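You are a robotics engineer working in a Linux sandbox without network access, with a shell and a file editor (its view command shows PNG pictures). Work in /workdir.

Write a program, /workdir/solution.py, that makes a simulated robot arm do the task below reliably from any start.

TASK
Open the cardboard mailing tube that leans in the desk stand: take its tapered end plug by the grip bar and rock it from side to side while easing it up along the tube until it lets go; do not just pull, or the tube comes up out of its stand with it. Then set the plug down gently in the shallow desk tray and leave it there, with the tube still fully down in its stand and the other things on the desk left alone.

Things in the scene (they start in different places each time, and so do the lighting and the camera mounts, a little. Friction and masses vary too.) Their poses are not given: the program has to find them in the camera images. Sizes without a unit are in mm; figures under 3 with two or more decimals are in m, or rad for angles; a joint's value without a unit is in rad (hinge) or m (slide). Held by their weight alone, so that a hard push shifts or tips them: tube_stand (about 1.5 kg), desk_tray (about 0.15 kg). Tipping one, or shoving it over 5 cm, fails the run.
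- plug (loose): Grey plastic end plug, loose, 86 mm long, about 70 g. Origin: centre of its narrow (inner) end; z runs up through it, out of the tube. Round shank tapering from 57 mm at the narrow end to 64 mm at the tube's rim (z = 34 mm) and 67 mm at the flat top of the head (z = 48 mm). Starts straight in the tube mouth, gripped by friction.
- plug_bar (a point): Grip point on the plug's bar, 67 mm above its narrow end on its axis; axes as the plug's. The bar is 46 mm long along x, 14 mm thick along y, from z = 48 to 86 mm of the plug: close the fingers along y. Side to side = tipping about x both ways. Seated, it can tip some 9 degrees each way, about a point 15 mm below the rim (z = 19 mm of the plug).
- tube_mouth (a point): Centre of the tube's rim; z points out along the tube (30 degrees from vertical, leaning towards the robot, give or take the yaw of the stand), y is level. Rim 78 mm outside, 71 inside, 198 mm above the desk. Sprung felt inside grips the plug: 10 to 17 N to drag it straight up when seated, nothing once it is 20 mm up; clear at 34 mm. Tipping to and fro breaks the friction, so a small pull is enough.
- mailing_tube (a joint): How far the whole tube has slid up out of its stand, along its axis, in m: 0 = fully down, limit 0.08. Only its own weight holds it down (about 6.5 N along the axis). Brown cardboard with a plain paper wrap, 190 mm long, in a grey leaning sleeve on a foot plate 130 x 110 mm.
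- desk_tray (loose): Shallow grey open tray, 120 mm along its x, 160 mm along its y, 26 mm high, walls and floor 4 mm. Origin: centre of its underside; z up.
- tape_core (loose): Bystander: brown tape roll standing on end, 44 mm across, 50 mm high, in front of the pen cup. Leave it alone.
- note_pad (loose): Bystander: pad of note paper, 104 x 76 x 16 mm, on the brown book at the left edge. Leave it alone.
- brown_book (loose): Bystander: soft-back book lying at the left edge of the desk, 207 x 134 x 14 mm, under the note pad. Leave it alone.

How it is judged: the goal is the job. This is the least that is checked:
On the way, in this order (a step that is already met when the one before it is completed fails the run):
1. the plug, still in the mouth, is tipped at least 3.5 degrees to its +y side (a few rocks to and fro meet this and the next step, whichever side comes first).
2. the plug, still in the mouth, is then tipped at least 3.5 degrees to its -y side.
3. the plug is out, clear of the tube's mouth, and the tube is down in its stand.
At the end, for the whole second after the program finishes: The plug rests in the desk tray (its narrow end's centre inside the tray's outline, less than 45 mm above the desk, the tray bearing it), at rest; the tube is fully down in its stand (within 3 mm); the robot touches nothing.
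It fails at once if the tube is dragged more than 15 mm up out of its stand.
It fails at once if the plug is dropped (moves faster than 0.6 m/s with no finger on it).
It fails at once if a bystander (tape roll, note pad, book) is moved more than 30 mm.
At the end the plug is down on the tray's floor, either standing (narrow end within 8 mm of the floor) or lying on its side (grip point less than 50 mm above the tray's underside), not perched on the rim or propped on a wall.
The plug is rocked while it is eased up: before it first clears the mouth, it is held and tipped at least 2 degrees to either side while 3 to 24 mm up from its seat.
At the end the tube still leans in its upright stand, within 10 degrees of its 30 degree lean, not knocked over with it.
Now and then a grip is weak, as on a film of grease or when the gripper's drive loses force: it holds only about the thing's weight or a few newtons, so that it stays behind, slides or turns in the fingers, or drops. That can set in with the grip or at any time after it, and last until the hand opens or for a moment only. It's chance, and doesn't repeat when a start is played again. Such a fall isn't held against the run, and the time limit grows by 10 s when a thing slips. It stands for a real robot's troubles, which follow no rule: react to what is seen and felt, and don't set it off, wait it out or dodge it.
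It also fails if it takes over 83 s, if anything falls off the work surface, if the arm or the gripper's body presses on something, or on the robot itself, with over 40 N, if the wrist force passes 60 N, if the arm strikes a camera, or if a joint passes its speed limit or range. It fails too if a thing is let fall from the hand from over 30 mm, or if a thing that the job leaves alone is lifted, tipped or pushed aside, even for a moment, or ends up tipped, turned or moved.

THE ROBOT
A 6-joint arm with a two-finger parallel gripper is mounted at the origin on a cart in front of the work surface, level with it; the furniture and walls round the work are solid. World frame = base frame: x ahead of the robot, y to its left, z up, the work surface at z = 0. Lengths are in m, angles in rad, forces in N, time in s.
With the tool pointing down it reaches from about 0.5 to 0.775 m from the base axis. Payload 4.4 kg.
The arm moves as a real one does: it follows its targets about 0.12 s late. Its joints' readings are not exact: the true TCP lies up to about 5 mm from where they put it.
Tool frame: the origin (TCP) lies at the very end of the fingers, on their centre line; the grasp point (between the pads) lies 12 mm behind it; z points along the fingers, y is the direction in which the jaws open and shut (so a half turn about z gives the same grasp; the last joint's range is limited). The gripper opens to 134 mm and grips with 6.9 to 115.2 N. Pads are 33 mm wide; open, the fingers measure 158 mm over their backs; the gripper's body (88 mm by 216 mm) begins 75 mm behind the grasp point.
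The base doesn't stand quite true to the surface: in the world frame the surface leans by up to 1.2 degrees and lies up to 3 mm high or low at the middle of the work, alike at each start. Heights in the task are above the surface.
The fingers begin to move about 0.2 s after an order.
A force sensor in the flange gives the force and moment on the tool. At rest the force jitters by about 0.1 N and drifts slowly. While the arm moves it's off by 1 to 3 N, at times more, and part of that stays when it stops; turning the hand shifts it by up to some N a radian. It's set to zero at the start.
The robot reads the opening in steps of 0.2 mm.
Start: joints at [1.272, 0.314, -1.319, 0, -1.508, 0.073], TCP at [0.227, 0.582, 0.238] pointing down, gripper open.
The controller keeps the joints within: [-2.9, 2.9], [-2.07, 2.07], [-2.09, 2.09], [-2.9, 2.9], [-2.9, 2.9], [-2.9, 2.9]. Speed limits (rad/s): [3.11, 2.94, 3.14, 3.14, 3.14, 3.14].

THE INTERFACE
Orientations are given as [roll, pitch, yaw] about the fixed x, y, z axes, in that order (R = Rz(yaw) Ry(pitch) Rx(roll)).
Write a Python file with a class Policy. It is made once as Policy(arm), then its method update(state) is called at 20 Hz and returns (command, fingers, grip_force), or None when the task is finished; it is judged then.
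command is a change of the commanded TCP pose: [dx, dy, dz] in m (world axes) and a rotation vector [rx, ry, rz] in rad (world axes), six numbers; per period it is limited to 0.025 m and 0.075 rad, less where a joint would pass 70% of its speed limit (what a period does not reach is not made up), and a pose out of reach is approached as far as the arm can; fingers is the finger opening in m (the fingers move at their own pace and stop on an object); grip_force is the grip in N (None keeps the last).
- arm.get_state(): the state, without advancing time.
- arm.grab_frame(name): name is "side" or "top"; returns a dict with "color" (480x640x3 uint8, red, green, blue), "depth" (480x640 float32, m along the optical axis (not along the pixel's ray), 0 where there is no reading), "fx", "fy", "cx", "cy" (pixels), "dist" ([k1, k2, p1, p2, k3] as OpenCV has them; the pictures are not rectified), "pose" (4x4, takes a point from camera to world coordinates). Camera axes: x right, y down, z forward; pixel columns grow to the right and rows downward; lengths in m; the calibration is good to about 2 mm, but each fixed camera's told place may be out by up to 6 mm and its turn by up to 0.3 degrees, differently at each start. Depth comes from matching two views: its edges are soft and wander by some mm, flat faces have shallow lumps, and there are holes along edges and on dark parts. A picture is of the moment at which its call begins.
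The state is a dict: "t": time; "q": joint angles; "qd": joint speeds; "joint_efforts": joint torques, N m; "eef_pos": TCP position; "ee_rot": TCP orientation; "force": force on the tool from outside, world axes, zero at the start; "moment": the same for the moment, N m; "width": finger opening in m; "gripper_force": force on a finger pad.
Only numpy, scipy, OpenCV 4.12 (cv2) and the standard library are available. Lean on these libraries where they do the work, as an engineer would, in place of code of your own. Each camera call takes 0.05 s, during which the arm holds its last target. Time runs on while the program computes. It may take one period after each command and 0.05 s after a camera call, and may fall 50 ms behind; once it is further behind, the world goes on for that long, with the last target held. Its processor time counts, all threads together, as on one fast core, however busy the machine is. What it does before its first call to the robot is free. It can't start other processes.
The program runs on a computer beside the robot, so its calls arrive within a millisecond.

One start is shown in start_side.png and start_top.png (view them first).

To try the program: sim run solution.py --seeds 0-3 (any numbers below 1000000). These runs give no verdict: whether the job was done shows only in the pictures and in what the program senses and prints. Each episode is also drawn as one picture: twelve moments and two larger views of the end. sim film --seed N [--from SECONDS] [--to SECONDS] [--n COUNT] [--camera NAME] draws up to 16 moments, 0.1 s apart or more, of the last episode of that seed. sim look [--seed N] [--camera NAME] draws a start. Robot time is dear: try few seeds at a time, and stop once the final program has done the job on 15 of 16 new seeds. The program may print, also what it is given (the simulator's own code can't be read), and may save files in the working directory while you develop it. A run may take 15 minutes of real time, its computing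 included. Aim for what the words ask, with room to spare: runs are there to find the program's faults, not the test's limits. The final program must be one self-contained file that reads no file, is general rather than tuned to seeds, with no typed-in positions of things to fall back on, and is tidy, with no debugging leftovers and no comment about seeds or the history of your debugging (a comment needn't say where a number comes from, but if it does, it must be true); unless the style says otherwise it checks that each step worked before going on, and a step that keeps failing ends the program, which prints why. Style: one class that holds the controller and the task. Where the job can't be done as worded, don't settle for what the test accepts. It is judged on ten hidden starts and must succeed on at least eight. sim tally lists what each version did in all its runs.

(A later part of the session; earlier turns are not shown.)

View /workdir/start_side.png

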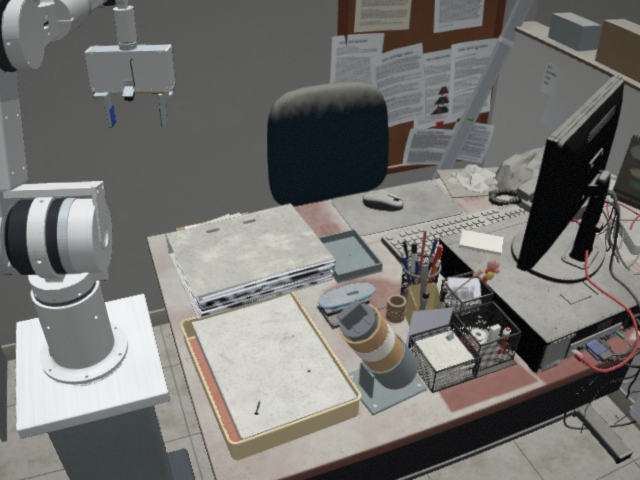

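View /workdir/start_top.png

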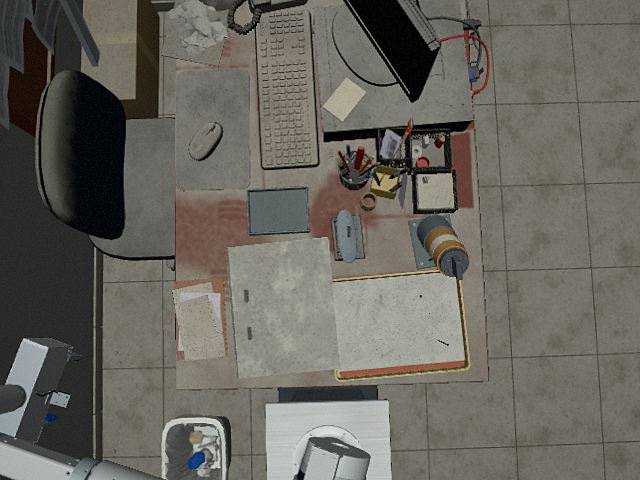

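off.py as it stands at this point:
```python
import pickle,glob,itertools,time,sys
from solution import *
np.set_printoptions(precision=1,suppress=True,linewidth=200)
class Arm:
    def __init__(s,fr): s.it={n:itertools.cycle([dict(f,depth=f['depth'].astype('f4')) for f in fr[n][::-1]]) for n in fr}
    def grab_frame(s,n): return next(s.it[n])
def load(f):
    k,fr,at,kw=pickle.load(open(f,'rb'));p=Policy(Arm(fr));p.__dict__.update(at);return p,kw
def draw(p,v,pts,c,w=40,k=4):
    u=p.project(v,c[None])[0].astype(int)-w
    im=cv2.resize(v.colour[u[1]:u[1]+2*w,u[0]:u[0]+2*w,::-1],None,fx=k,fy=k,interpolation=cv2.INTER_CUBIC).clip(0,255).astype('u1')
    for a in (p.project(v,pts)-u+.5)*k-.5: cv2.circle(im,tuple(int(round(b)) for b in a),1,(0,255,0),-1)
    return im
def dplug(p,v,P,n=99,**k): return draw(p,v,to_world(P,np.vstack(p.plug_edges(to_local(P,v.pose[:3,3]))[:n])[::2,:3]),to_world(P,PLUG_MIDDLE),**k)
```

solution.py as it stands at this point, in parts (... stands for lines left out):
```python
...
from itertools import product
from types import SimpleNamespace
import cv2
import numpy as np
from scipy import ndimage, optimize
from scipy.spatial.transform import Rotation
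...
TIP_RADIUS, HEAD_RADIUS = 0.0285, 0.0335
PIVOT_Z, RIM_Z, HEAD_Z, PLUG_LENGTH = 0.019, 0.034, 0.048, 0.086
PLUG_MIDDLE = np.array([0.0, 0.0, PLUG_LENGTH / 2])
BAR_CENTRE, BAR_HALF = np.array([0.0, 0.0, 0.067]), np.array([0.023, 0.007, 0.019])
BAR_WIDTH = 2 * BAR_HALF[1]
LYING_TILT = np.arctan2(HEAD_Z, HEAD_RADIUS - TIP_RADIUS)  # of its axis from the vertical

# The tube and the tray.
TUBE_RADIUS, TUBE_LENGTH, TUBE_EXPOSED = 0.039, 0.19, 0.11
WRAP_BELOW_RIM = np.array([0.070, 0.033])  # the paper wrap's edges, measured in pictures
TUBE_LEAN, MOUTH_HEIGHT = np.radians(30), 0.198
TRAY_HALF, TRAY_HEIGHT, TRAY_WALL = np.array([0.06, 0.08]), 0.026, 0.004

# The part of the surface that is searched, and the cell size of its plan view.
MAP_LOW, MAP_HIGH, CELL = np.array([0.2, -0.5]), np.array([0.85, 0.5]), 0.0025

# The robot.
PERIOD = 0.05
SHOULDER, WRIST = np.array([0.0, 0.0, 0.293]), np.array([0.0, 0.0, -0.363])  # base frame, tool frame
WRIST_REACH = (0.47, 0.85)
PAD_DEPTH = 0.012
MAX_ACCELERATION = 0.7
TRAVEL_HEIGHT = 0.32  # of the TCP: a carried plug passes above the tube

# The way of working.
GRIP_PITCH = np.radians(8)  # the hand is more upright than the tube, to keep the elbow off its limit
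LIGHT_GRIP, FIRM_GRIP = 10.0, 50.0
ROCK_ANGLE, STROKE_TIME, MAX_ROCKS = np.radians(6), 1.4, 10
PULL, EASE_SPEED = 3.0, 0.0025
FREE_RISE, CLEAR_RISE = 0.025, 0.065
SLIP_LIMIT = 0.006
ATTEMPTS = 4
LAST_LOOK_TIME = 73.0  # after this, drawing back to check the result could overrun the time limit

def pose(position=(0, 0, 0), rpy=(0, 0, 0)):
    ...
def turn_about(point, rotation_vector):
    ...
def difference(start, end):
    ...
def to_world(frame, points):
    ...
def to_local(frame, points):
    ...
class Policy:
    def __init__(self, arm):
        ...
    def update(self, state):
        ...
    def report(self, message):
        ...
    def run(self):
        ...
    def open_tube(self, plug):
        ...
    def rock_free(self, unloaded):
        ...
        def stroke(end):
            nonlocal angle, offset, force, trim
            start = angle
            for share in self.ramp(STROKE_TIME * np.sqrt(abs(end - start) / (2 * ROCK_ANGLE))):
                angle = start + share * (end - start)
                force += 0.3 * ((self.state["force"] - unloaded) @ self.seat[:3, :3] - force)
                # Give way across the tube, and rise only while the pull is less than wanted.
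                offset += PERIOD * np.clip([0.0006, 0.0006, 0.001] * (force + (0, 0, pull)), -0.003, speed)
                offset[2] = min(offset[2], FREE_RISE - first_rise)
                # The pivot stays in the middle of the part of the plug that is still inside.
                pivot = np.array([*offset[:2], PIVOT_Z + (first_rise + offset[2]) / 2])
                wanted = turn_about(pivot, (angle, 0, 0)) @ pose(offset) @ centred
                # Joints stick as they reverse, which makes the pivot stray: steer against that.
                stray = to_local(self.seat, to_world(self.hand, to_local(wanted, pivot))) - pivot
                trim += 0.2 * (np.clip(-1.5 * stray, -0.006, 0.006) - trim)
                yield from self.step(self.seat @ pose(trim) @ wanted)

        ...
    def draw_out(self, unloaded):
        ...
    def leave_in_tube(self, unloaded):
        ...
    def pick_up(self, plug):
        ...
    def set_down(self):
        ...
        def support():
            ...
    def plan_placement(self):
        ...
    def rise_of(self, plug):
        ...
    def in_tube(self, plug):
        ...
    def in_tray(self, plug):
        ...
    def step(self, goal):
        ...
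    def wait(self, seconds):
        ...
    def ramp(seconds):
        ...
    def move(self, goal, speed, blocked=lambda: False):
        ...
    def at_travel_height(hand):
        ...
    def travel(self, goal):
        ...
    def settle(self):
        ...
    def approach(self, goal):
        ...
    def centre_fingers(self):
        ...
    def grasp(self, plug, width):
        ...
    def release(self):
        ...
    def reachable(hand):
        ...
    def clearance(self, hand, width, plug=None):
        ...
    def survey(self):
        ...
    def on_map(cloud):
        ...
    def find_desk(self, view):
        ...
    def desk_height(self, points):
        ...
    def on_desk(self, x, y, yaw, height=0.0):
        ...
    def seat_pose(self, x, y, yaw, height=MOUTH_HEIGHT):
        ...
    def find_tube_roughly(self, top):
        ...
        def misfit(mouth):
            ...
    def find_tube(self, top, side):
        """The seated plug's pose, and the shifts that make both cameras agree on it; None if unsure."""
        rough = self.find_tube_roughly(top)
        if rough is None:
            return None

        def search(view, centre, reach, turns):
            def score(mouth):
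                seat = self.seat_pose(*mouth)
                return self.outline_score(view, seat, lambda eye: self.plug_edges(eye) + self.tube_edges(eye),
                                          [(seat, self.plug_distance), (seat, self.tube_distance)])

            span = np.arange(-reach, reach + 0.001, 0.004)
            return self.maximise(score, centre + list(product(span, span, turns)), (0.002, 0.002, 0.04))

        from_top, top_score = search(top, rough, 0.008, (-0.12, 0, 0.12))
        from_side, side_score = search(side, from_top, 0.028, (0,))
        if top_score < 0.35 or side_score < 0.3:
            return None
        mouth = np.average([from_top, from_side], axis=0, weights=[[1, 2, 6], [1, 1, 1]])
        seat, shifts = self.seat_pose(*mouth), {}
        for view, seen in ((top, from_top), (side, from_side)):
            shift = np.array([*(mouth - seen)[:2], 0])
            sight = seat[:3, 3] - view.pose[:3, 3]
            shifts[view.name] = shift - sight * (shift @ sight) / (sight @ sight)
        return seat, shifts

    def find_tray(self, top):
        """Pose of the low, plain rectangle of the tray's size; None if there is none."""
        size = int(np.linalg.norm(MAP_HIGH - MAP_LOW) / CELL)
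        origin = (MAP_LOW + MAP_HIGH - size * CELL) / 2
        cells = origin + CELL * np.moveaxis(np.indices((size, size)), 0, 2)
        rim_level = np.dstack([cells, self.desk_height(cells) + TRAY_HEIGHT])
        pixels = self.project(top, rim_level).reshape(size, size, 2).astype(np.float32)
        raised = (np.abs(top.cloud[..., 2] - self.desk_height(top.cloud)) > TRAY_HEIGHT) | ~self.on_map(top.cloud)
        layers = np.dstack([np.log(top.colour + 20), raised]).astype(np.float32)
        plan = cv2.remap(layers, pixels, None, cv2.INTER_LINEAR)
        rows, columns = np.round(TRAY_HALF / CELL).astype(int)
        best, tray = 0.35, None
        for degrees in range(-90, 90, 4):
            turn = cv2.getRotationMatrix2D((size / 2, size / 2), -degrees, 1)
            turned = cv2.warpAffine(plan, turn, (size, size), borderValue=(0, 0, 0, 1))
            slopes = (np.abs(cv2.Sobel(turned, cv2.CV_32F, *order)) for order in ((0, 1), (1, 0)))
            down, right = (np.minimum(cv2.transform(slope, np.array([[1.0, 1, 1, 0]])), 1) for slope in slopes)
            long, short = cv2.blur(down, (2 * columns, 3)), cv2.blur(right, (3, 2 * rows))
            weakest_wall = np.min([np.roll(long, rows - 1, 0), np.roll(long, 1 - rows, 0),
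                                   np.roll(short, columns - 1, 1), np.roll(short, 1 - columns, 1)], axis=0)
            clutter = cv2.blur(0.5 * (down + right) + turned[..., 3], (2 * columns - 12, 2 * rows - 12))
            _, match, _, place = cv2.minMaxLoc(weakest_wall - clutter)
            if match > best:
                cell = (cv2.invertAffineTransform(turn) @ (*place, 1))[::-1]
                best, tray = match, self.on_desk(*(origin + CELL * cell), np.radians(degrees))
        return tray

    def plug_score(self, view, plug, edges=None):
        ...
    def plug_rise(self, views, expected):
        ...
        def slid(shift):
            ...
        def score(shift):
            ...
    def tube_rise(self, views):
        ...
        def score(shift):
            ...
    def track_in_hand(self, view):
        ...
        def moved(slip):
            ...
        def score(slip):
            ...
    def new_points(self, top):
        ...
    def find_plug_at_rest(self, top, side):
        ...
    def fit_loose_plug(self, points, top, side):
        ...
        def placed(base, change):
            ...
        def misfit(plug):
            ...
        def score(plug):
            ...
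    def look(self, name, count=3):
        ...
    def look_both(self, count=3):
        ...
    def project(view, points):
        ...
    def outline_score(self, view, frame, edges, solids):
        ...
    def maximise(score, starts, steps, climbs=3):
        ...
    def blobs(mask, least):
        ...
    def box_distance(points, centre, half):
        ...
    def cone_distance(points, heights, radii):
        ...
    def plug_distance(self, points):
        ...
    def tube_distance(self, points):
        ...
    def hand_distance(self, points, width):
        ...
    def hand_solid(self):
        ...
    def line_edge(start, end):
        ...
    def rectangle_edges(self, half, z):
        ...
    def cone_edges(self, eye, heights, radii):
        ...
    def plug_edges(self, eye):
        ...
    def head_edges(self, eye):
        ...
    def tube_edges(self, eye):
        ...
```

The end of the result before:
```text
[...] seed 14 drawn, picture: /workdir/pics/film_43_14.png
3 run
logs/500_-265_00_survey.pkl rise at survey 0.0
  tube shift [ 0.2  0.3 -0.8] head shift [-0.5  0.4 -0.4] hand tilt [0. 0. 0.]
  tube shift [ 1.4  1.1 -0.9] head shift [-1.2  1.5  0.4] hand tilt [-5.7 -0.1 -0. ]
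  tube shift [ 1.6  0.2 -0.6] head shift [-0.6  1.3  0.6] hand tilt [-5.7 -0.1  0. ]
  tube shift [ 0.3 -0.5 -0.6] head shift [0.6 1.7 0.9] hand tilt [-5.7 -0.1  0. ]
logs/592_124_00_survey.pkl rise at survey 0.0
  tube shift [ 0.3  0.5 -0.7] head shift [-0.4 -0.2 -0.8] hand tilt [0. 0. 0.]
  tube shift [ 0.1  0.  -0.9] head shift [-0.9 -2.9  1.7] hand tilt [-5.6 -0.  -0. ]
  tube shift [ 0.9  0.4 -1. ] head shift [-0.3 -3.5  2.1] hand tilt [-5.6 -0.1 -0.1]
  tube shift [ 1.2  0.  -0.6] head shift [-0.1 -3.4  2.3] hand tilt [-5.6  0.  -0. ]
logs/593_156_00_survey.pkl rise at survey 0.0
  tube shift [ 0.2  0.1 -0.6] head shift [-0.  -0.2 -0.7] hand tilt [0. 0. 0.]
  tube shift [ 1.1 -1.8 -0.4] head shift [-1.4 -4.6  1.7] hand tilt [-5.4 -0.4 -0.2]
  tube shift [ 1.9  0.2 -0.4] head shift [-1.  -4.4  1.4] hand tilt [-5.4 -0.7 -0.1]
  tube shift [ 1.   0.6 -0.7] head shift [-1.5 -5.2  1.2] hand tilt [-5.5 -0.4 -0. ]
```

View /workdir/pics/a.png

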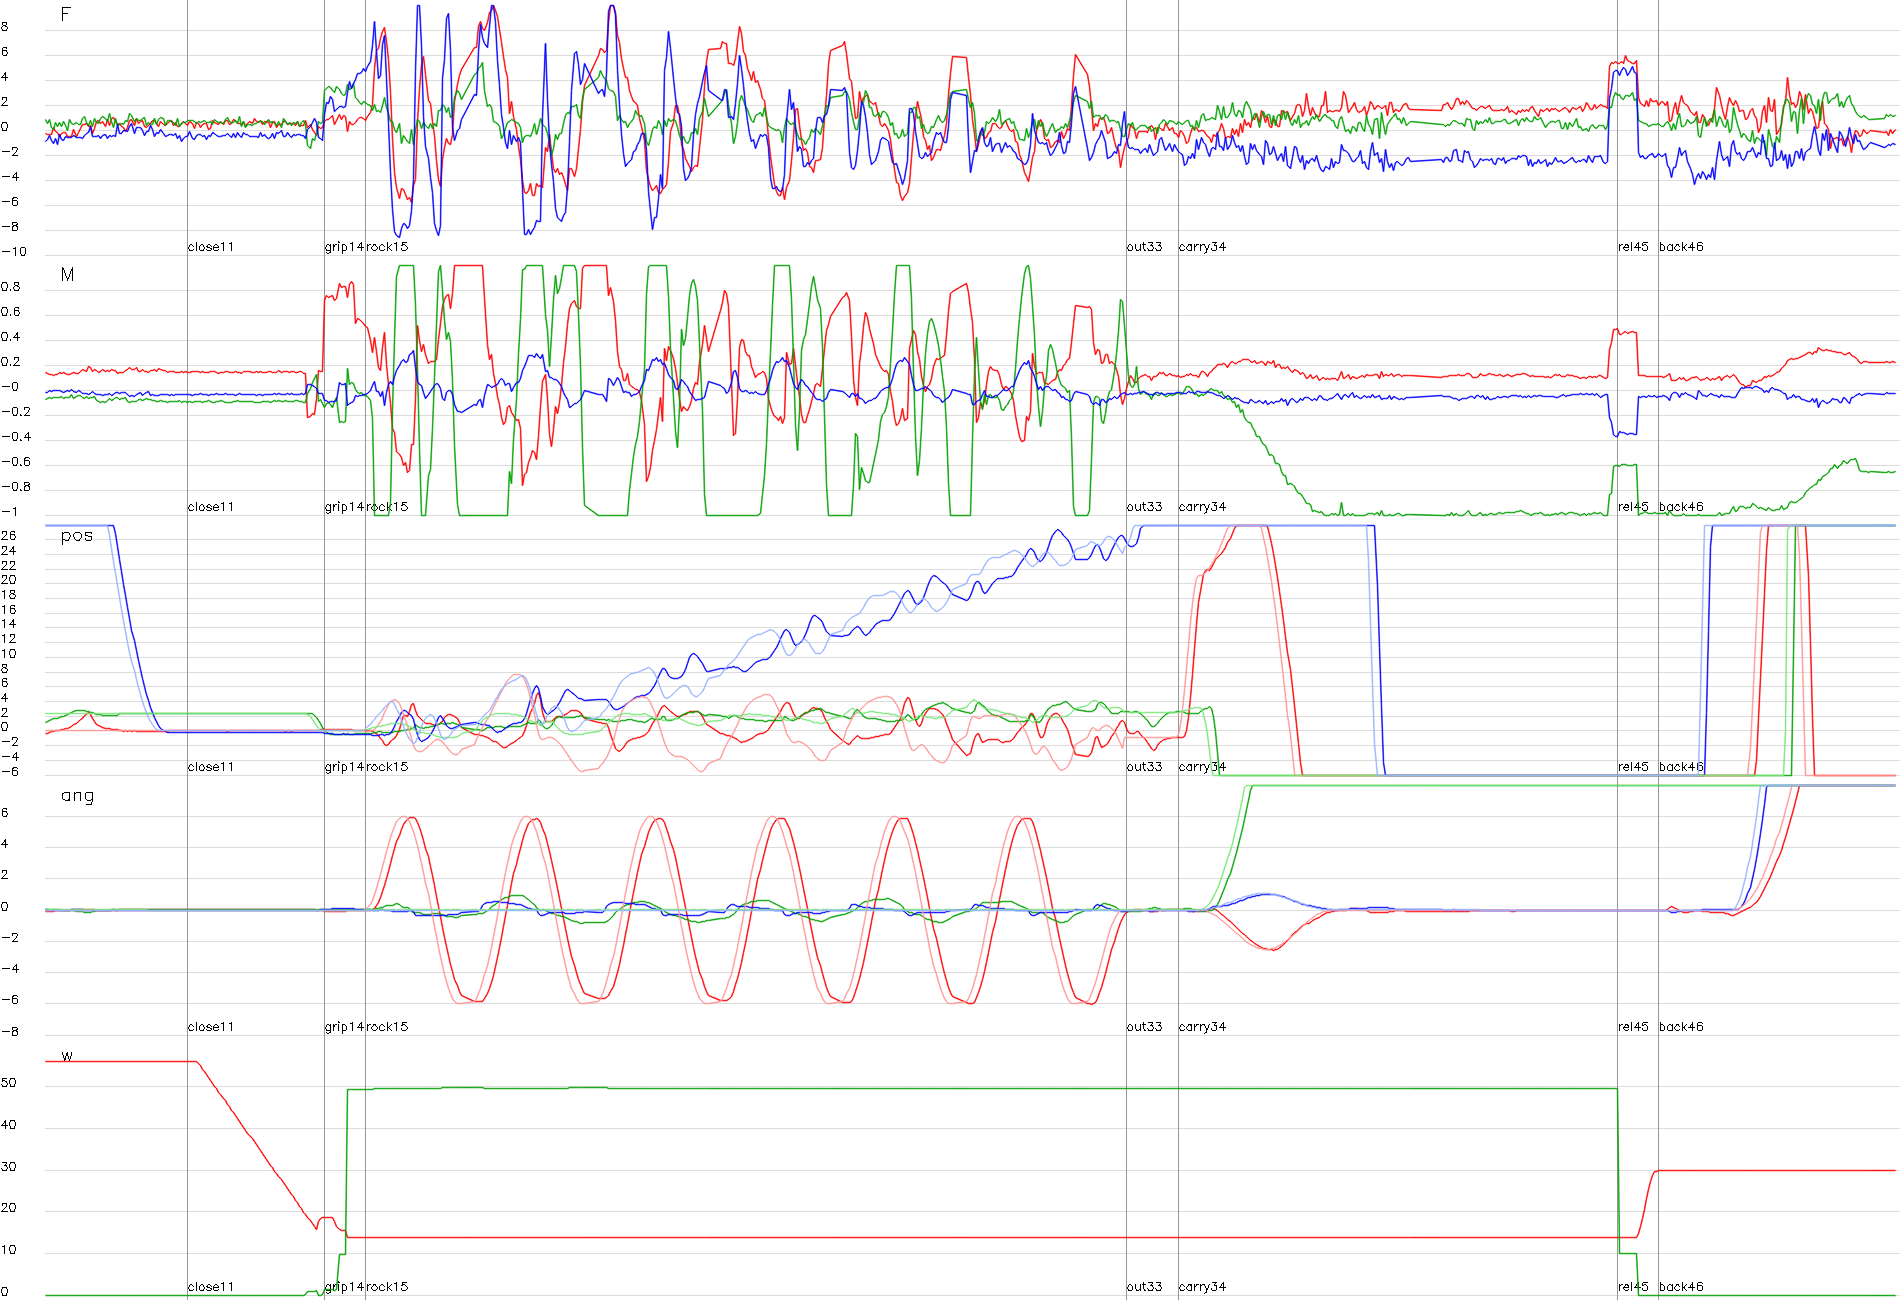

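```bash
cd /workdir; cat > t9.py <<'E'
from off import *
np.set_printoptions(precision=3)
ims=[]
for s in sorted(int(g[6:-4]) for g in glob.glob('data/s*')):
    p=Policy(Arm(pickle.load(open(f'data/s{s}.pkl','rb'))));res=[];mx=p.maximise
    p.maximise=lambda *a:(res.append(mx(*a)),res[-1])[1]
    V=p.look_both(4);p.survey();out=[]
    for v,(f,_) in zip(V,res):
        S=p.seat_pose(*f)
        sol=[(S,lambda q:p.cone_distance(q,(RIM_Z-.2,HEAD_Z),(.046,.042)))]
        fr=lambda x:p.on_desk(f[0],f[1],x[2],.004)@pose((x[0],x[1],0))
        sc=lambda x:p.outline_score(v,fr(x),lambda e:p.rectangle_edges(np.array([.065,.055]),0),sol)
        x,q=mx(sc,list(product(np.arange(.06,.09,.004),np.arange(-.009,.01,.003),f[2]+np.arange(-.16,.17,.04))),(.002,.002,.02));out+=[x,round(q,2)]
        if v.name=='top':ims.append(draw(p,v,to_world(fr(x),np.vstack(p.rectangle_edges(np.array([.065,.055]),0))[::2,:3]),to_world(S,np.array([0,0,-.04])),45,5))
    print(s,'top %.3f side %.3f'%(res[0][0][2],res[1][0][2]),'plate',*out)
cv2.imwrite('pics/z.png',np.vstack([np.hstack(ims[i:i+4]) for i in range(0,16,4)]))
E
python3 t9.py
```

View /workdir/pics/z.png

```text
0 top 0.046 side 0.065 plate [0.072 0.    0.095] 0.38 [0.071 0.003 0.085] 0.34
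1 top 0.048 side 0.108 plate [0.07  0.003 0.116] 0.46 [0.073 0.002 0.115] 0.31
2 top -0.019 side -0.005 plate [0.07  0.003 0.007] 0.46 [0.073 0.001 0.012] 0.33
3 top -0.140 side -0.116 plate [ 0.067  0.001 -0.079] 0.43 [ 0.073  0.003 -0.152] 0.35
4 top -0.143 side -0.096 plate [ 0.068  0.003 -0.101] 0.39 [ 0.071  0.004 -0.129] 0.29
5 top 0.143 side 0.247 plate [0.071 0.001 0.231] 0.41 [ 0.075 -0.003  0.254] 0.32
6 top -0.063 side -0.062 plate [ 0.07   0.003 -0.037] 0.43 [ 0.093 -0.001 -0.021] 0.5
7 top 0.038 side 0.055 plate [0.088 0.002 0.059] 0.41 [0.089 0.003 0.022] 0.47
11 top -0.218 side -0.222 plate [ 0.069  0.002 -0.198] 0.49 [ 0.072  0.004 -0.24 ] 0.28
14 top 0.014 side 0.009 plate [ 0.07   0.005 -0.01 ] 0.5 [0.077 0.002 0.015] 0.48
15 top 0.018 side -0.008 plate [ 0.071  0.002 -0.014] 0.5 [0.071 0.001 0.002] 0.53
17 top -0.131 side -0.076 plate [ 0.069  0.002 -0.071] 0.4 [ 0.091  0.007 -0.043] 0.46
20 top 0.026 side 0.018 plate [ 0.085  0.007 -0.023] 0.55 [0.071 0.002 0.015] 0.4
22 top 0.135 side 0.087 plate [ 0.074 -0.001  0.126] 0.44 [0.073 0.003 0.084] 0.48
28 top 0.096 side 0.045 plate [0.072 0.005 0.045] 0.55 [0.069 0.003 0.057] 0.54
29 top -0.140 side -0.105 plate [ 0.069  0.004 -0.116] 0.56 [ 0.07   0.002 -0.114] 0.46
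```

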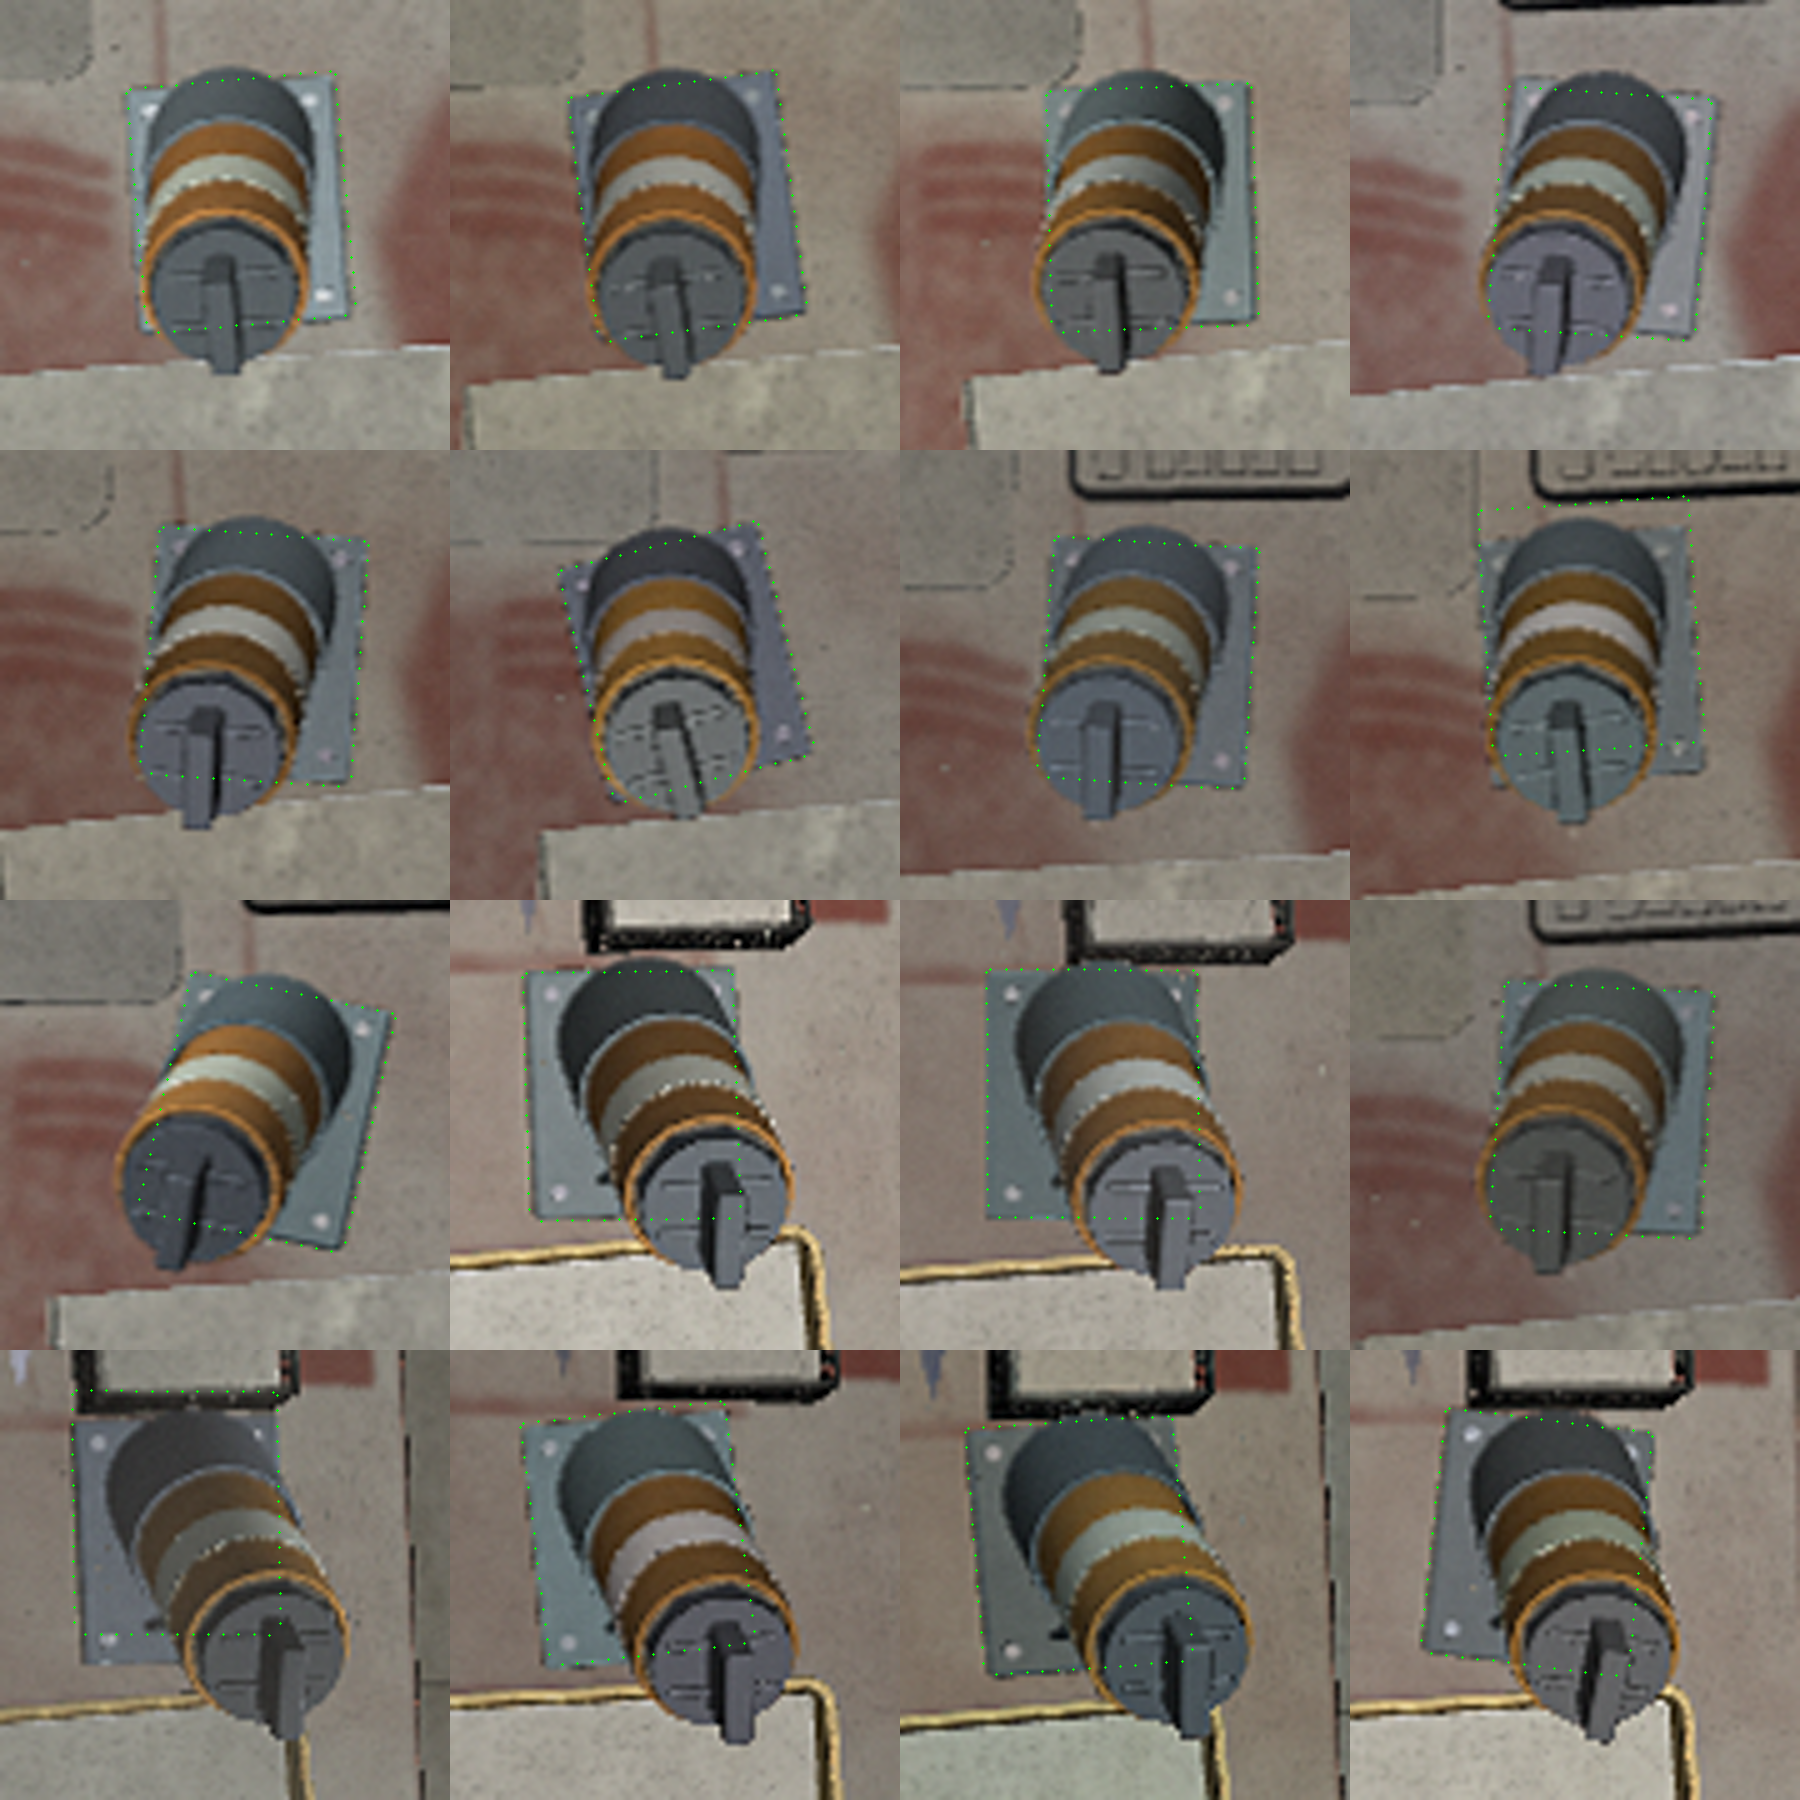

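```bash
cd /workdir; python3 - <<'E'
s=open('solution.py').read()
def rep(a,b):
    global s
    assert s.count(a)==1,a
    s=s.replace(a,b)
rep("TUBE_LEAN, MOUTH_HEIGHT =","PLATE_HALF = np.array([0.065, 0.055])\nPLATE_BEHIND_MOUTH, PLATE_TOP = 0.071, 0.004  # the foot plate's centre, estimated from pictures\nTUBE_LEAN, MOUTH_HEIGHT =")
rep('''        mouth = np.average([from_top, from_side], axis=0, weights=[[1, 2, 6], [1, 1, 1]])
''','''        mouth = np.average([from_top, from_side], axis=0, weights=[[1, 2, 1], [1, 1, 5]])
        mouth[2] = (mouth[2] + self.plate_yaw(top, *from_top[:2], mouth[2])) / 2
''')
rep('''    def find_tray(''','''    def plate_yaw(self, top, x, y, yaw):
        """Yaw of the stand's foot plate, given the mouth's place and a first guess."""
        below_mouth = pose((0, 0, RIM_Z), (0, TUBE_LEAN, 0)) @ pose((PLATE_BEHIND_MOUTH, 0, -MOUTH_HEIGHT))
        sleeve = self.seat_pose(x, y, yaw), lambda points: self.tube_distance(points) - 0.008

        def score(turn):
            plate = self.seat_pose(x, y, turn) @ below_mouth
            return self.outline_score(top, plate, lambda eye: self.rectangle_edges(PLATE_HALF, PLATE_TOP), [sleeve])

        return max(yaw + np.linspace(-0.08, 0.08, 33), key=score)

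    def find_tray(''')
rep("-1.5 * stray","-1.2 * stray")
rep("np.radians(6), 1.4, 10","np.radians(6.5), 1.4, 10")
open('solution.py','w').write(s)
E
sed -i "s/'plate',\*out)/'free plate %.3f rigid %.3f final %.3f'%(out[0][2],p.plate_yaw(V[0],*res[0][0][:2],res[1][0][2]),np.arctan2(-p.seat[0,1],p.seat[1,1])))/" t9.py; python3 t9.py
```

```text
0 top 0.046 side 0.065 free plate 0.095 rigid 0.100 final 0.082
1 top 0.048 side 0.108 free plate 0.116 rigid 0.118 final 0.105
2 top -0.019 side -0.005 free plate 0.007 rigid 0.000 final -0.002
3 top -0.140 side -0.116 free plate -0.079 rigid -0.146 final -0.135
4 top -0.143 side -0.096 free plate -0.101 rigid -0.116 final -0.111
5 top 0.143 side 0.247 free plate 0.231 rigid 0.207 final 0.220
6 top -0.063 side -0.062 free plate -0.037 rigid -0.032 final -0.047
7 top 0.038 side 0.055 free plate 0.059 rigid 0.055 final 0.053
11 top -0.218 side -0.222 free plate -0.198 rigid -0.212 final -0.216
14 top 0.014 side 0.009 free plate -0.010 rigid 0.019 final 0.012
15 top 0.018 side -0.008 free plate -0.014 rigid -0.028 final -0.016
17 top -0.131 side -0.076 free plate -0.071 rigid -0.081 final -0.085
20 top 0.026 side 0.018 free plate -0.023 rigid 0.023 final 0.022
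22 top 0.135 side 0.087 free plate 0.126 rigid 0.082 final 0.085
28 top 0.096 side 0.045 free plate 0.045 rigid 0.060 final 0.058
29 top -0.140 side -0.105 free plate -0.116 rigid -0.115 final -0.113
```

```bash
cd /workdir; sed -n 1,200p solution.py; awk 'length>120' solution.py; sim run solution.py --seeds 1000-1007
```

```text
"""Rock the plug out of a leaning mailing tube and set it down in the desk tray.

Poses are 4x4 matrices in the robot's base frame; units are m, rad, N and s.
The task is a generator that yields one command per control period. A step that
finds it has not worked raises RuntimeError; the arm then draws back, looks for
the plug and carries on from wherever it is.
"""
from itertools import product
from types import SimpleNamespace

import cv2
import numpy as np
from scipy import ndimage, optimize
from scipy.spatial.transform import Rotation

# The plug, in its own frame.
TIP_RADIUS, HEAD_RADIUS = 0.0285, 0.0335
PIVOT_Z, RIM_Z, HEAD_Z, PLUG_LENGTH = 0.019, 0.034, 0.048, 0.086
PLUG_MIDDLE = np.array([0.0, 0.0, PLUG_LENGTH / 2])
BAR_CENTRE, BAR_HALF = np.array([0.0, 0.0, 0.067]), np.array([0.023, 0.007, 0.019])
BAR_WIDTH = 2 * BAR_HALF[1]
LYING_TILT = np.arctan2(HEAD_Z, HEAD_RADIUS - TIP_RADIUS)  # of its axis from the vertical

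# The tube and the tray.
TUBE_RADIUS, TUBE_LENGTH, TUBE_EXPOSED = 0.039, 0.19, 0.11
WRAP_BELOW_RIM = np.array([0.070, 0.033])  # the paper wrap's edges, measured in pictures
PLATE_HALF = np.array([0.065, 0.055])
PLATE_BEHIND_MOUTH, PLATE_TOP = 0.071, 0.004  # the foot plate's centre, estimated from pictures
TUBE_LEAN, MOUTH_HEIGHT = np.radians(30), 0.198
TRAY_HALF, TRAY_HEIGHT, TRAY_WALL = np.array([0.06, 0.08]), 0.026, 0.004

# The part of the surface that is searched, and the cell size of its plan view.
MAP_LOW, MAP_HIGH, CELL = np.array([0.2, -0.5]), np.array([0.85, 0.5]), 0.0025

# The robot.
PERIOD = 0.05
SHOULDER, WRIST = np.array([0.0, 0.0, 0.293]), np.array([0.0, 0.0, -0.363])  # base frame, tool frame
WRIST_REACH = (0.47, 0.85)
PAD_DEPTH = 0.012
MAX_ACCELERATION = 0.7
TRAVEL_HEIGHT = 0.32  # of the TCP: a carried plug passes above the tube

# The way of working.
GRIP_PITCH = np.radians(8)  # the hand is more upright than the tube, to keep the elbow off its limit
LIGHT_GRIP, FIRM_GRIP = 10.0, 50.0
ROCK_ANGLE, STROKE_TIME, MAX_ROCKS = np.radians(6.5), 1.4, 10
PULL, EASE_SPEED = 3.0, 0.0025
FREE_RISE, CLEAR_RISE = 0.025, 0.065
SLIP_LIMIT = 0.006
ATTEMPTS = 4
LAST_LOOK_TIME = 73.0  # after this, drawing back to check the result could overrun the time limit


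def pose(position=(0, 0, 0), rpy=(0, 0, 0)):
    matrix = np.eye(4)
    matrix[:3, :3] = Rotation.from_euler("xyz", rpy).as_matrix()
    matrix[:3, 3] = position
    return matrix


def turn_about(point, rotation_vector):
    matrix = np.eye(4)
    matrix[:3, :3] = Rotation.from_rotvec(rotation_vector).as_matrix()
    matrix[:3, 3] = point - matrix[:3, :3] @ point
    return matrix


def difference(start, end):
    """The shift and the rotation vector, in world axes, from one pose to another."""
    return end[:3, 3] - start[:3, 3], Rotation.from_matrix(end[:3, :3] @ start[:3, :3].T).as_rotvec()


def to_world(frame, points):
    return points @ frame[:3, :3].T + frame[:3, 3]


def to_local(frame, points):
    return (points - frame[:3, 3]) @ frame[:3, :3]


class Policy:
    def __init__(self, arm):
        self.arm = arm
        self.state = self.hand = self.target = None
        self.opening, self.squeeze = 0.056, LIGHT_GRIP
        self.rays = {}
        self.camera_shift = {"top": np.zeros(3), "side": np.zeros(3)}
        self.desk = self.tray = self.obstacles = self.first_depth = None
        self.seat = None  # the plug's pose when it is fully in the tube
        self.seat_felt = False  # whether touch has corrected the seat's place
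        self.tube_zero = 0.0  # the rise that the cameras show when the tube is fully down
        self.held = None  # the plug's pose in the tool frame while it is gripped
        self.held_width = 0.0
        self.task = self.run()

    def update(self, state):
        self.state, self.hand = state, pose(state["eef_pos"], state["ee_rot"])
        return next(self.task, None)

    def report(self, message):
        print(f"{self.state['t']:.1f} s: {message}")

    # --------------------------------------------------------------- the task

    def run(self):
        self.target = self.hand
        lookout = self.at_travel_height(self.hand)
        if not any(self.survey() for _ in range(ATTEMPTS)):
            return self.report("giving up: cannot find the tube and the tray")
        plug = self.seat
        for _ in range(ATTEMPTS):
            try:
                yield from self.open_tube(plug) if self.in_tube(plug) else self.pick_up(plug)
                yield from self.set_down()
                placed = True
            except RuntimeError as trouble:
                placed = False
                self.report(trouble)
                if self.held is not None:
                    return self.report("giving up: it is not safe to let go of the plug here")
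            yield from self.move(self.target @ pose((0, 0, -0.05)), 0.08)
            if placed and self.state["t"] > LAST_LOOK_TIME:
                return self.report("the plug is set down, with no time left for a last look")
            yield from self.travel(lookout)
            top, side = self.look_both()
            plug = yield from self.find_plug_at_rest(top, side)
            if plug is None:
                return self.report("giving up: the plug is nowhere to be seen at rest")
            if self.in_tray(plug):
                if self.tube_rise((top, side)) > 0.003:
                    return self.report("the plug is in the tray, but the tube is not where it was")
                return self.report("done: the plug is in the tray and the tube is down")
        return self.report(f"giving up: the plug is not in the tray after {ATTEMPTS} attempts")

    def open_tube(self, plug):
        """Take the bar and rock the plug out, gripping afresh if it slides in the fingers."""
        grip = pose(BAR_CENTRE + (0, 0, 0.003), (np.pi, GRIP_PITCH, 0)) @ pose((0, 0, PAD_DEPTH))
        self.opening = BAR_WIDTH + 0.042
        yield from self.travel(plug @ pose((0, 0, 0.06)) @ grip)
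        yield from self.settle()
        for _ in range(ATTEMPTS):
            unloaded = yield from self.approach(plug @ grip)
            if not self.seat_felt:
                shift = yield from self.centre_fingers()
                self.seat, plug, self.seat_felt = pose(shift) @ self.seat, pose(shift) @ plug, True
                self.camera_shift = {name: old + shift for name, old in self.camera_shift.items()}
            yield from self.grasp(plug, BAR_WIDTH)
            if (yield from self.rock_free(unloaded)) and (yield from self.draw_out(unloaded)):
                return
            self.report("the grip does not bring the plug out; taking a fresh one")
            plug = yield from self.leave_in_tube(unloaded)
        raise RuntimeError("the plug does not come out of the tube")

    def rock_free(self, unloaded):
        """Rock the plug under a light pull until the felt has let go; False if the grip fails."""
        centred = np.linalg.inv(self.seat) @ self.target
        first_rise = self.rise_of(self.hand @ self.held)
        offset, force, trim = np.zeros((3, 3))  # in the seat's axes
        angle, pull, speed = 0.0, 0.0, EASE_SPEED

        def stroke(end):
            nonlocal angle, offset, force, trim
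            start = angle
            for share in self.ramp(STROKE_TIME * np.sqrt(abs(end - start) / (2 * ROCK_ANGLE))):
                angle = start + share * (end - start)
                force += 0.3 * ((self.state["force"] - unloaded) @ self.seat[:3, :3] - force)
                # Give way across the tube, and rise only while the pull is less than wanted.
                offset += PERIOD * np.clip([0.0006, 0.0006, 0.001] * (force + (0, 0, pull)), -0.003, speed)
                offset[2] = min(offset[2], FREE_RISE - first_rise)
                # The pivot stays in the middle of the part of the plug that is still inside.
                pivot = np.array([*offset[:2], PIVOT_Z + (first_rise + offset[2]) / 2])
                wanted = turn_about(pivot, (angle, 0, 0)) @ pose(offset) @ centred
                # Joints stick as they reverse, which makes the pivot stray: steer against that.
                stray = to_local(self.seat, to_world(self.hand, to_local(wanted, pivot))) - pivot
                trim += 0.2 * (np.clip(-1.2 * stray, -0.006, 0.006) - trim)
                yield from self.step(self.seat @ pose(trim) @ wanted)

        free = False
        for _ in range(MAX_ROCKS):
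            yield from stroke(ROCK_ANGLE)
            yield from stroke(-ROCK_ANGLE)  # on this side the hand leaves the side camera's view clear
            views, expected = self.look_both(1), self.hand @ self.held
            lag = self.rise_of(expected) - self.plug_rise(views, expected)
            if lag > SLIP_LIMIT or self.state["gripper_force"] < FIRM_GRIP / 3:
                break
            free = first_rise + offset[2] > FREE_RISE - 0.002
            if free:
                break
            lifting_tube = self.tube_rise(views) > 0.004
            pull, speed = (PULL / 2, EASE_SPEED / 3) if lifting_tube else (PULL, EASE_SPEED)
        yield from stroke(0.0)
        yield from self.step(self.seat @ pose(offset) @ centred)
        return free

    def draw_out(self, unloaded):
        """Draw the loosened plug out along the tube; False if it drags."""
        axis = self.seat[:3, 2]
        goal = pose(axis * (CLEAR_RISE - self.rise_of(self.hand @ self.held))) @ self.target
        return (yield from self.move(goal, 0.03, lambda: (unloaded - self.state["force"]) @ axis > 6))

seed 1000: ran (56.37 s, 4.22 s of it while the program computed)
  peaks (forces smoothed over 0.04 s; joint_speed as a share of its limit): {'wrist_N': 15.35, 'joint_speed': 0.26}
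  printed:
    53.9 s: done: the plug is in the tray and the tube is down
seed 1001: ran (50.23 s, 3.88 s of it while the program computed)
  peaks (forces smoothed over 0.04 s; joint_speed as a share of its limit): {'wrist_N': 9.42, 'joint_speed': 0.27}
  printed:
    47.8 s: done: the plug is in the tray and the tube is down
seed 1002: ran (53.39 s, 4.09 s of it while the program computed)
  peaks (forces smoothed over 0.04 s; joint_speed as a share of its limit): {'wrist_N': 7.47, 'joint_speed': 0.26}
  printed:
    50.9 s: done: the plug is in the tray and the tube is down
seed 1003: ran (51.67 s, 3.82 s of it while the program computed)
  peaks (forces smoothed over 0.04 s; joint_speed as a share of its limit): {'wrist_N': 6.62, 'joint_speed': 0.3}
  printed:
    49.1 s: done: the plug is in the tray and the tube is down
seed 1004: ran (50.67 s, 3.77 s of it while the program computed)
  peaks (forces smoothed over 0.04 s; joint_speed as a share of its limit): {'wrist_N': 12.4, 'joint_speed': 0.26}
  printed:
    48.2 s: done: the plug is in the tray and the tube is down
seed 1005: ran (55.16 s, 4.11 s of it while the program computed)
  peaks (forces smoothed over 0.04 s; joint_speed as a share of its limit): {'wrist_N': 7.37, 'joint_speed': 0.26}
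  printed:
    18.3 s: the grip does not bring the plug out; taking a fresh one
    52.7 s: done: the plug is in the tray and the tube is down
seed 1006: ran (50.27 s, 3.82 s of it while the program computed)
  peaks (forces smoothed over 0.04 s; joint_speed as a share of its limit): {'wrist_N': 8.76, 'joint_speed': 0.26}
  printed:
    47.8 s: done: the plug is in the tray and the tube is down
seed 1007: ran (51.8 s, 3.8 s of it while the program computed)
  peaks (forces smoothed over 0.04 s; joint_speed as a share of its limit): {'wrist_N': 8.27, 'joint_speed': 0.27}
  printed:
    49.3 s: done: the plug is in the tray and the tube is down
seed 1000 drawn, picture: /workdir/pics/film_51_1000.png
seed 1001 drawn, picture: /workdir/pics/film_51_1001.png
seed 1002 drawn, picture: /workdir/pics/film_51_1002.png
seed 1003 drawn, picture: /workdir/pics/film_51_1003.png
seed 1004 drawn, picture: /workdir/pics/film_51_1004.png
seed 1005 drawn, picture: /workdir/pics/film_51_1005.png
seed 1006 drawn, picture: /workdir/pics/film_51_1006.png
seed 1007 drawn, picture: /workdir/pics/film_51_1007.png
8 run
```

```bash
cd /workdir; sim run solution.py --seeds 1008-1015 | grep -v drawn; python3 -c "
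import cv2,glob,numpy as np
I=[]
for s in range(1000,1016):
    m=cv2.imread(glob.glob(f'pics/film_*_{s}.png')[0]);I.append(cv2.putText(np.hstack([m[790:1020,160:460],m[830:1060,840:1030]]),str(s),(5,20),0,.6,(0,255,255),2))
cv2.imwrite('pics/z.png',np.vstack([np.hstack(I[i:i+4]) for i in range(0,16,4)]))"; sim tally | tail -30
```

View /workdir/pics/z.png

```text
seed 1008: ran (52.27 s, 3.92 s of it while the program computed)
  peaks (forces smoothed over 0.04 s; joint_speed as a share of its limit): {'wrist_N': 7.4, 'joint_speed': 0.27}
  printed:
    49.7 s: done: the plug is in the tray and the tube is down
seed 1009: ran (55.01 s, 4.01 s of it while the program computed)
  peaks (forces smoothed over 0.04 s; joint_speed as a share of its limit): {'wrist_N': 7.12, 'joint_speed': 0.26}
  printed:
    18.3 s: the grip does not bring the plug out; taking a fresh one
    52.5 s: done: the plug is in the tray and the tube is down
seed 1010: ran (56.58 s, 4.33 s of it while the program computed)
  peaks (forces smoothed over 0.04 s; joint_speed as a share of its limit): {'wrist_N': 16.74, 'joint_speed': 0.26}
  printed:
    54.1 s: done: the plug is in the tray and the tube is down
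seed 1011: ran (54.48 s, 3.83 s of it while the program computed)
  peaks (forces smoothed over 0.04 s; joint_speed as a share of its limit): {'wrist_N': 5.12, 'joint_speed': 0.26}
  printed:
    52.2 s: done: the plug is in the tray and the tube is down
seed 1012: ran (51.27 s, 3.77 s of it while the program computed)
  peaks (forces smoothed over 0.04 s; joint_speed as a share of its limit): {'wrist_N': 7.24, 'joint_speed': 0.31}
  printed:
    48.8 s: done: the plug is in the tray and the tube is down
seed 1013: ran (52.99 s, 4.04 s of it while the program computed)
  peaks (forces smoothed over 0.04 s; joint_speed as a share of its limit): {'wrist_N': 9.97, 'joint_speed': 0.26}
  printed:
    50.4 s: done: the plug is in the tray and the tube is down
seed 1014: ran (48.89 s, 3.54 s of it while the program computed)
  peaks (forces smoothed over 0.04 s; joint_speed as a share of its limit): {'wrist_N': 7.83, 'joint_speed': 0.27}
  printed:
    46.4 s: done: the plug is in the tray and the tube is down
seed 1015: ran (53.03 s, 3.98 s of it while the program computed)
  peaks (forces smoothed over 0.04 s; joint_speed as a share of its limit): {'wrist_N': 15.91, 'joint_speed': 0.27}
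  printed:
    50.4 s: done: the plug is in the tray and the tube is down
8 run
versions 1-3: 17 runs
version 4, e1.py: 2 runs, on seeds 1,14; peak wrist force 14 N, highest fall 0 mm, largest shift of a thing to be left alone 0 mm
version 5, d.py: 4 runs, on seeds 1,11,20,22; peak wrist force 12 N, highest fall 0 mm, largest shift of a thing to be left alone 0 mm
version 6, d.py: 4 runs, on seeds 4,20,22,28; peak wrist force 9 N, highest fall 0 mm, largest shift of a thing to be left alone 0 mm
version 7, d_loose.py: 1 runs, on seeds 20; peak wrist force 8 N, highest fall 0 mm, largest shift of a thing to be left alone 0 mm
version 8, d_turn.py: 1 runs, on seeds 2; peak wrist force 11 N, highest fall 0 mm, largest shift of a thing to be left alone 0 mm
version 9, d_drop.py: 2 runs, on seeds 3,15; peak wrist force 7 N, highest fall 678 mm, largest shift of a thing to be left alone 0 mm
version 10, d_drop.py: 2 runs, on seeds 5,29; peak wrist force 35 N, highest fall 83 mm, largest shift of a thing to be left alone 0 mm
version 11, d_drop.py: 2 runs, on seeds 6,26; peak wrist force 12 N, highest fall 689 mm, largest shift of a thing to be left alone 0 mm
version 12, d_drop.py: 1 runs, on seeds 5; peak wrist force 15 N, highest fall 914 mm, largest shift of a thing to be left alone 0 mm
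version 13, d.py: 4 runs, on seeds 14,17,21,27; peak wrist force 8 N, highest fall 0 mm, largest shift of a thing to be left alone 0 mm
version 14, d.py: 3 runs, on seeds 1,5,14; peak wrist force 16 N, highest fall 0 mm, largest shift of a thing to be left alone 0 mm
version 15, solution.py as it stands: 16 runs, on seeds 1000-1015; peak wrist force 17 N, highest fall 0 mm, largest shift of a thing to be left alone 0 mm
```

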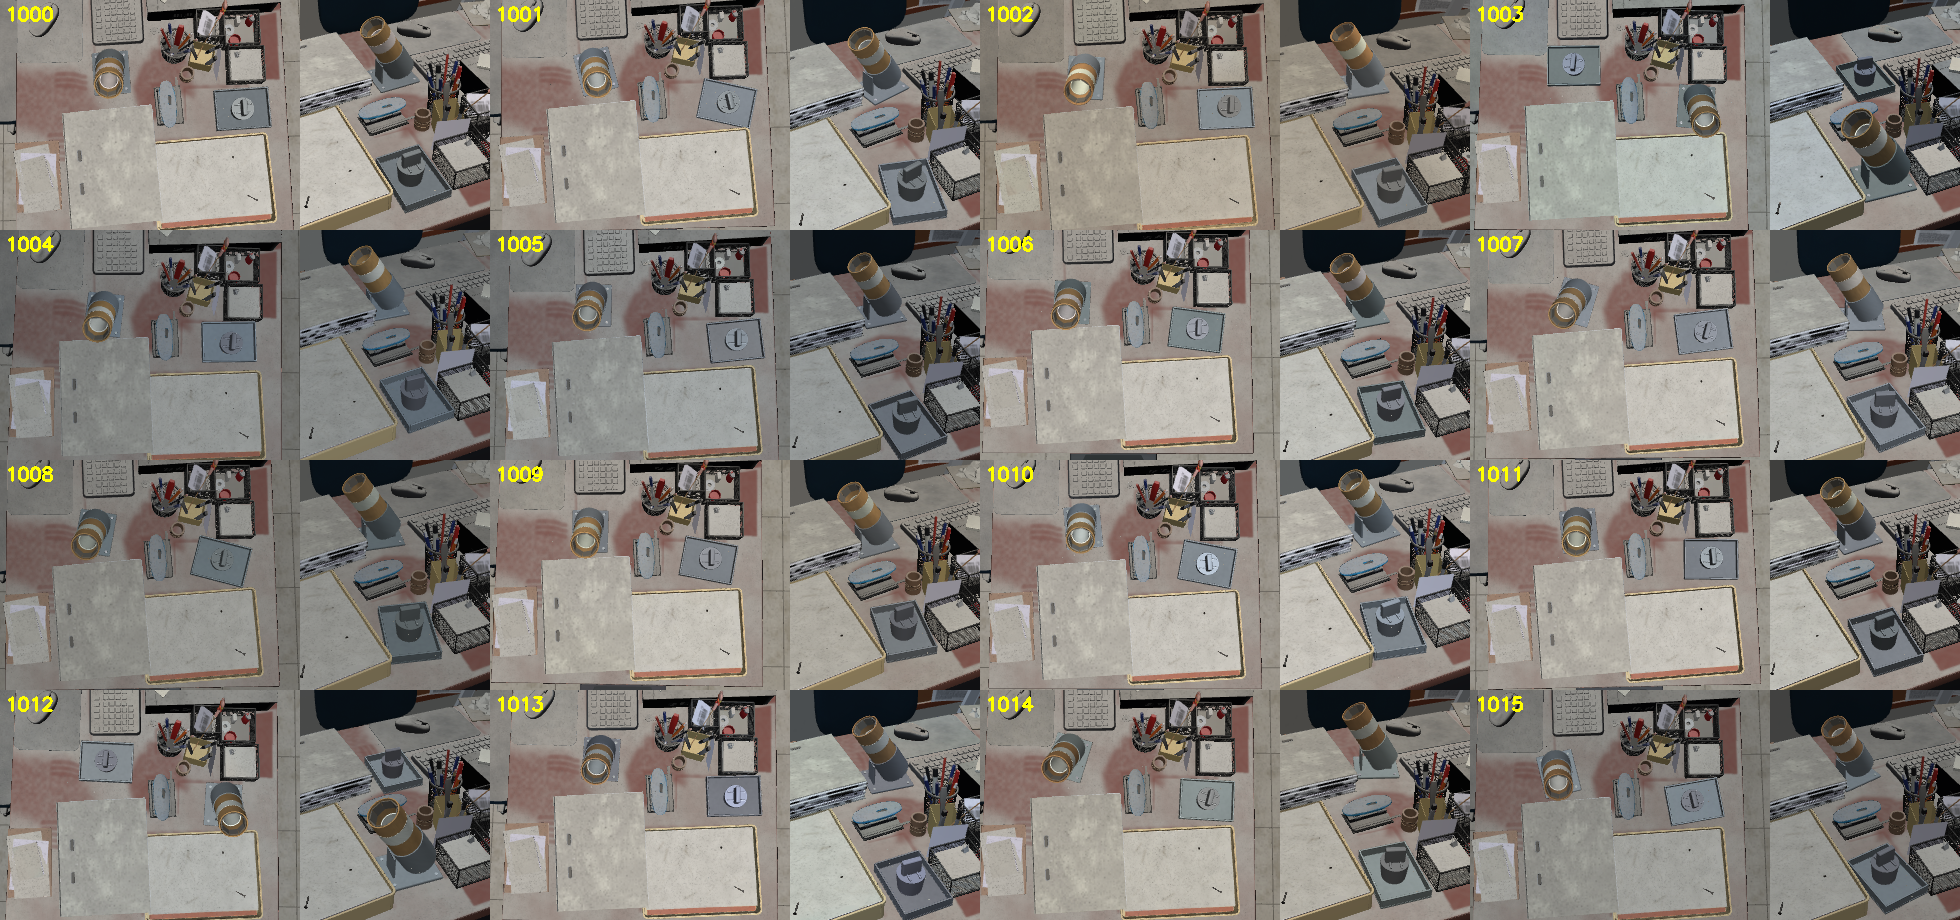

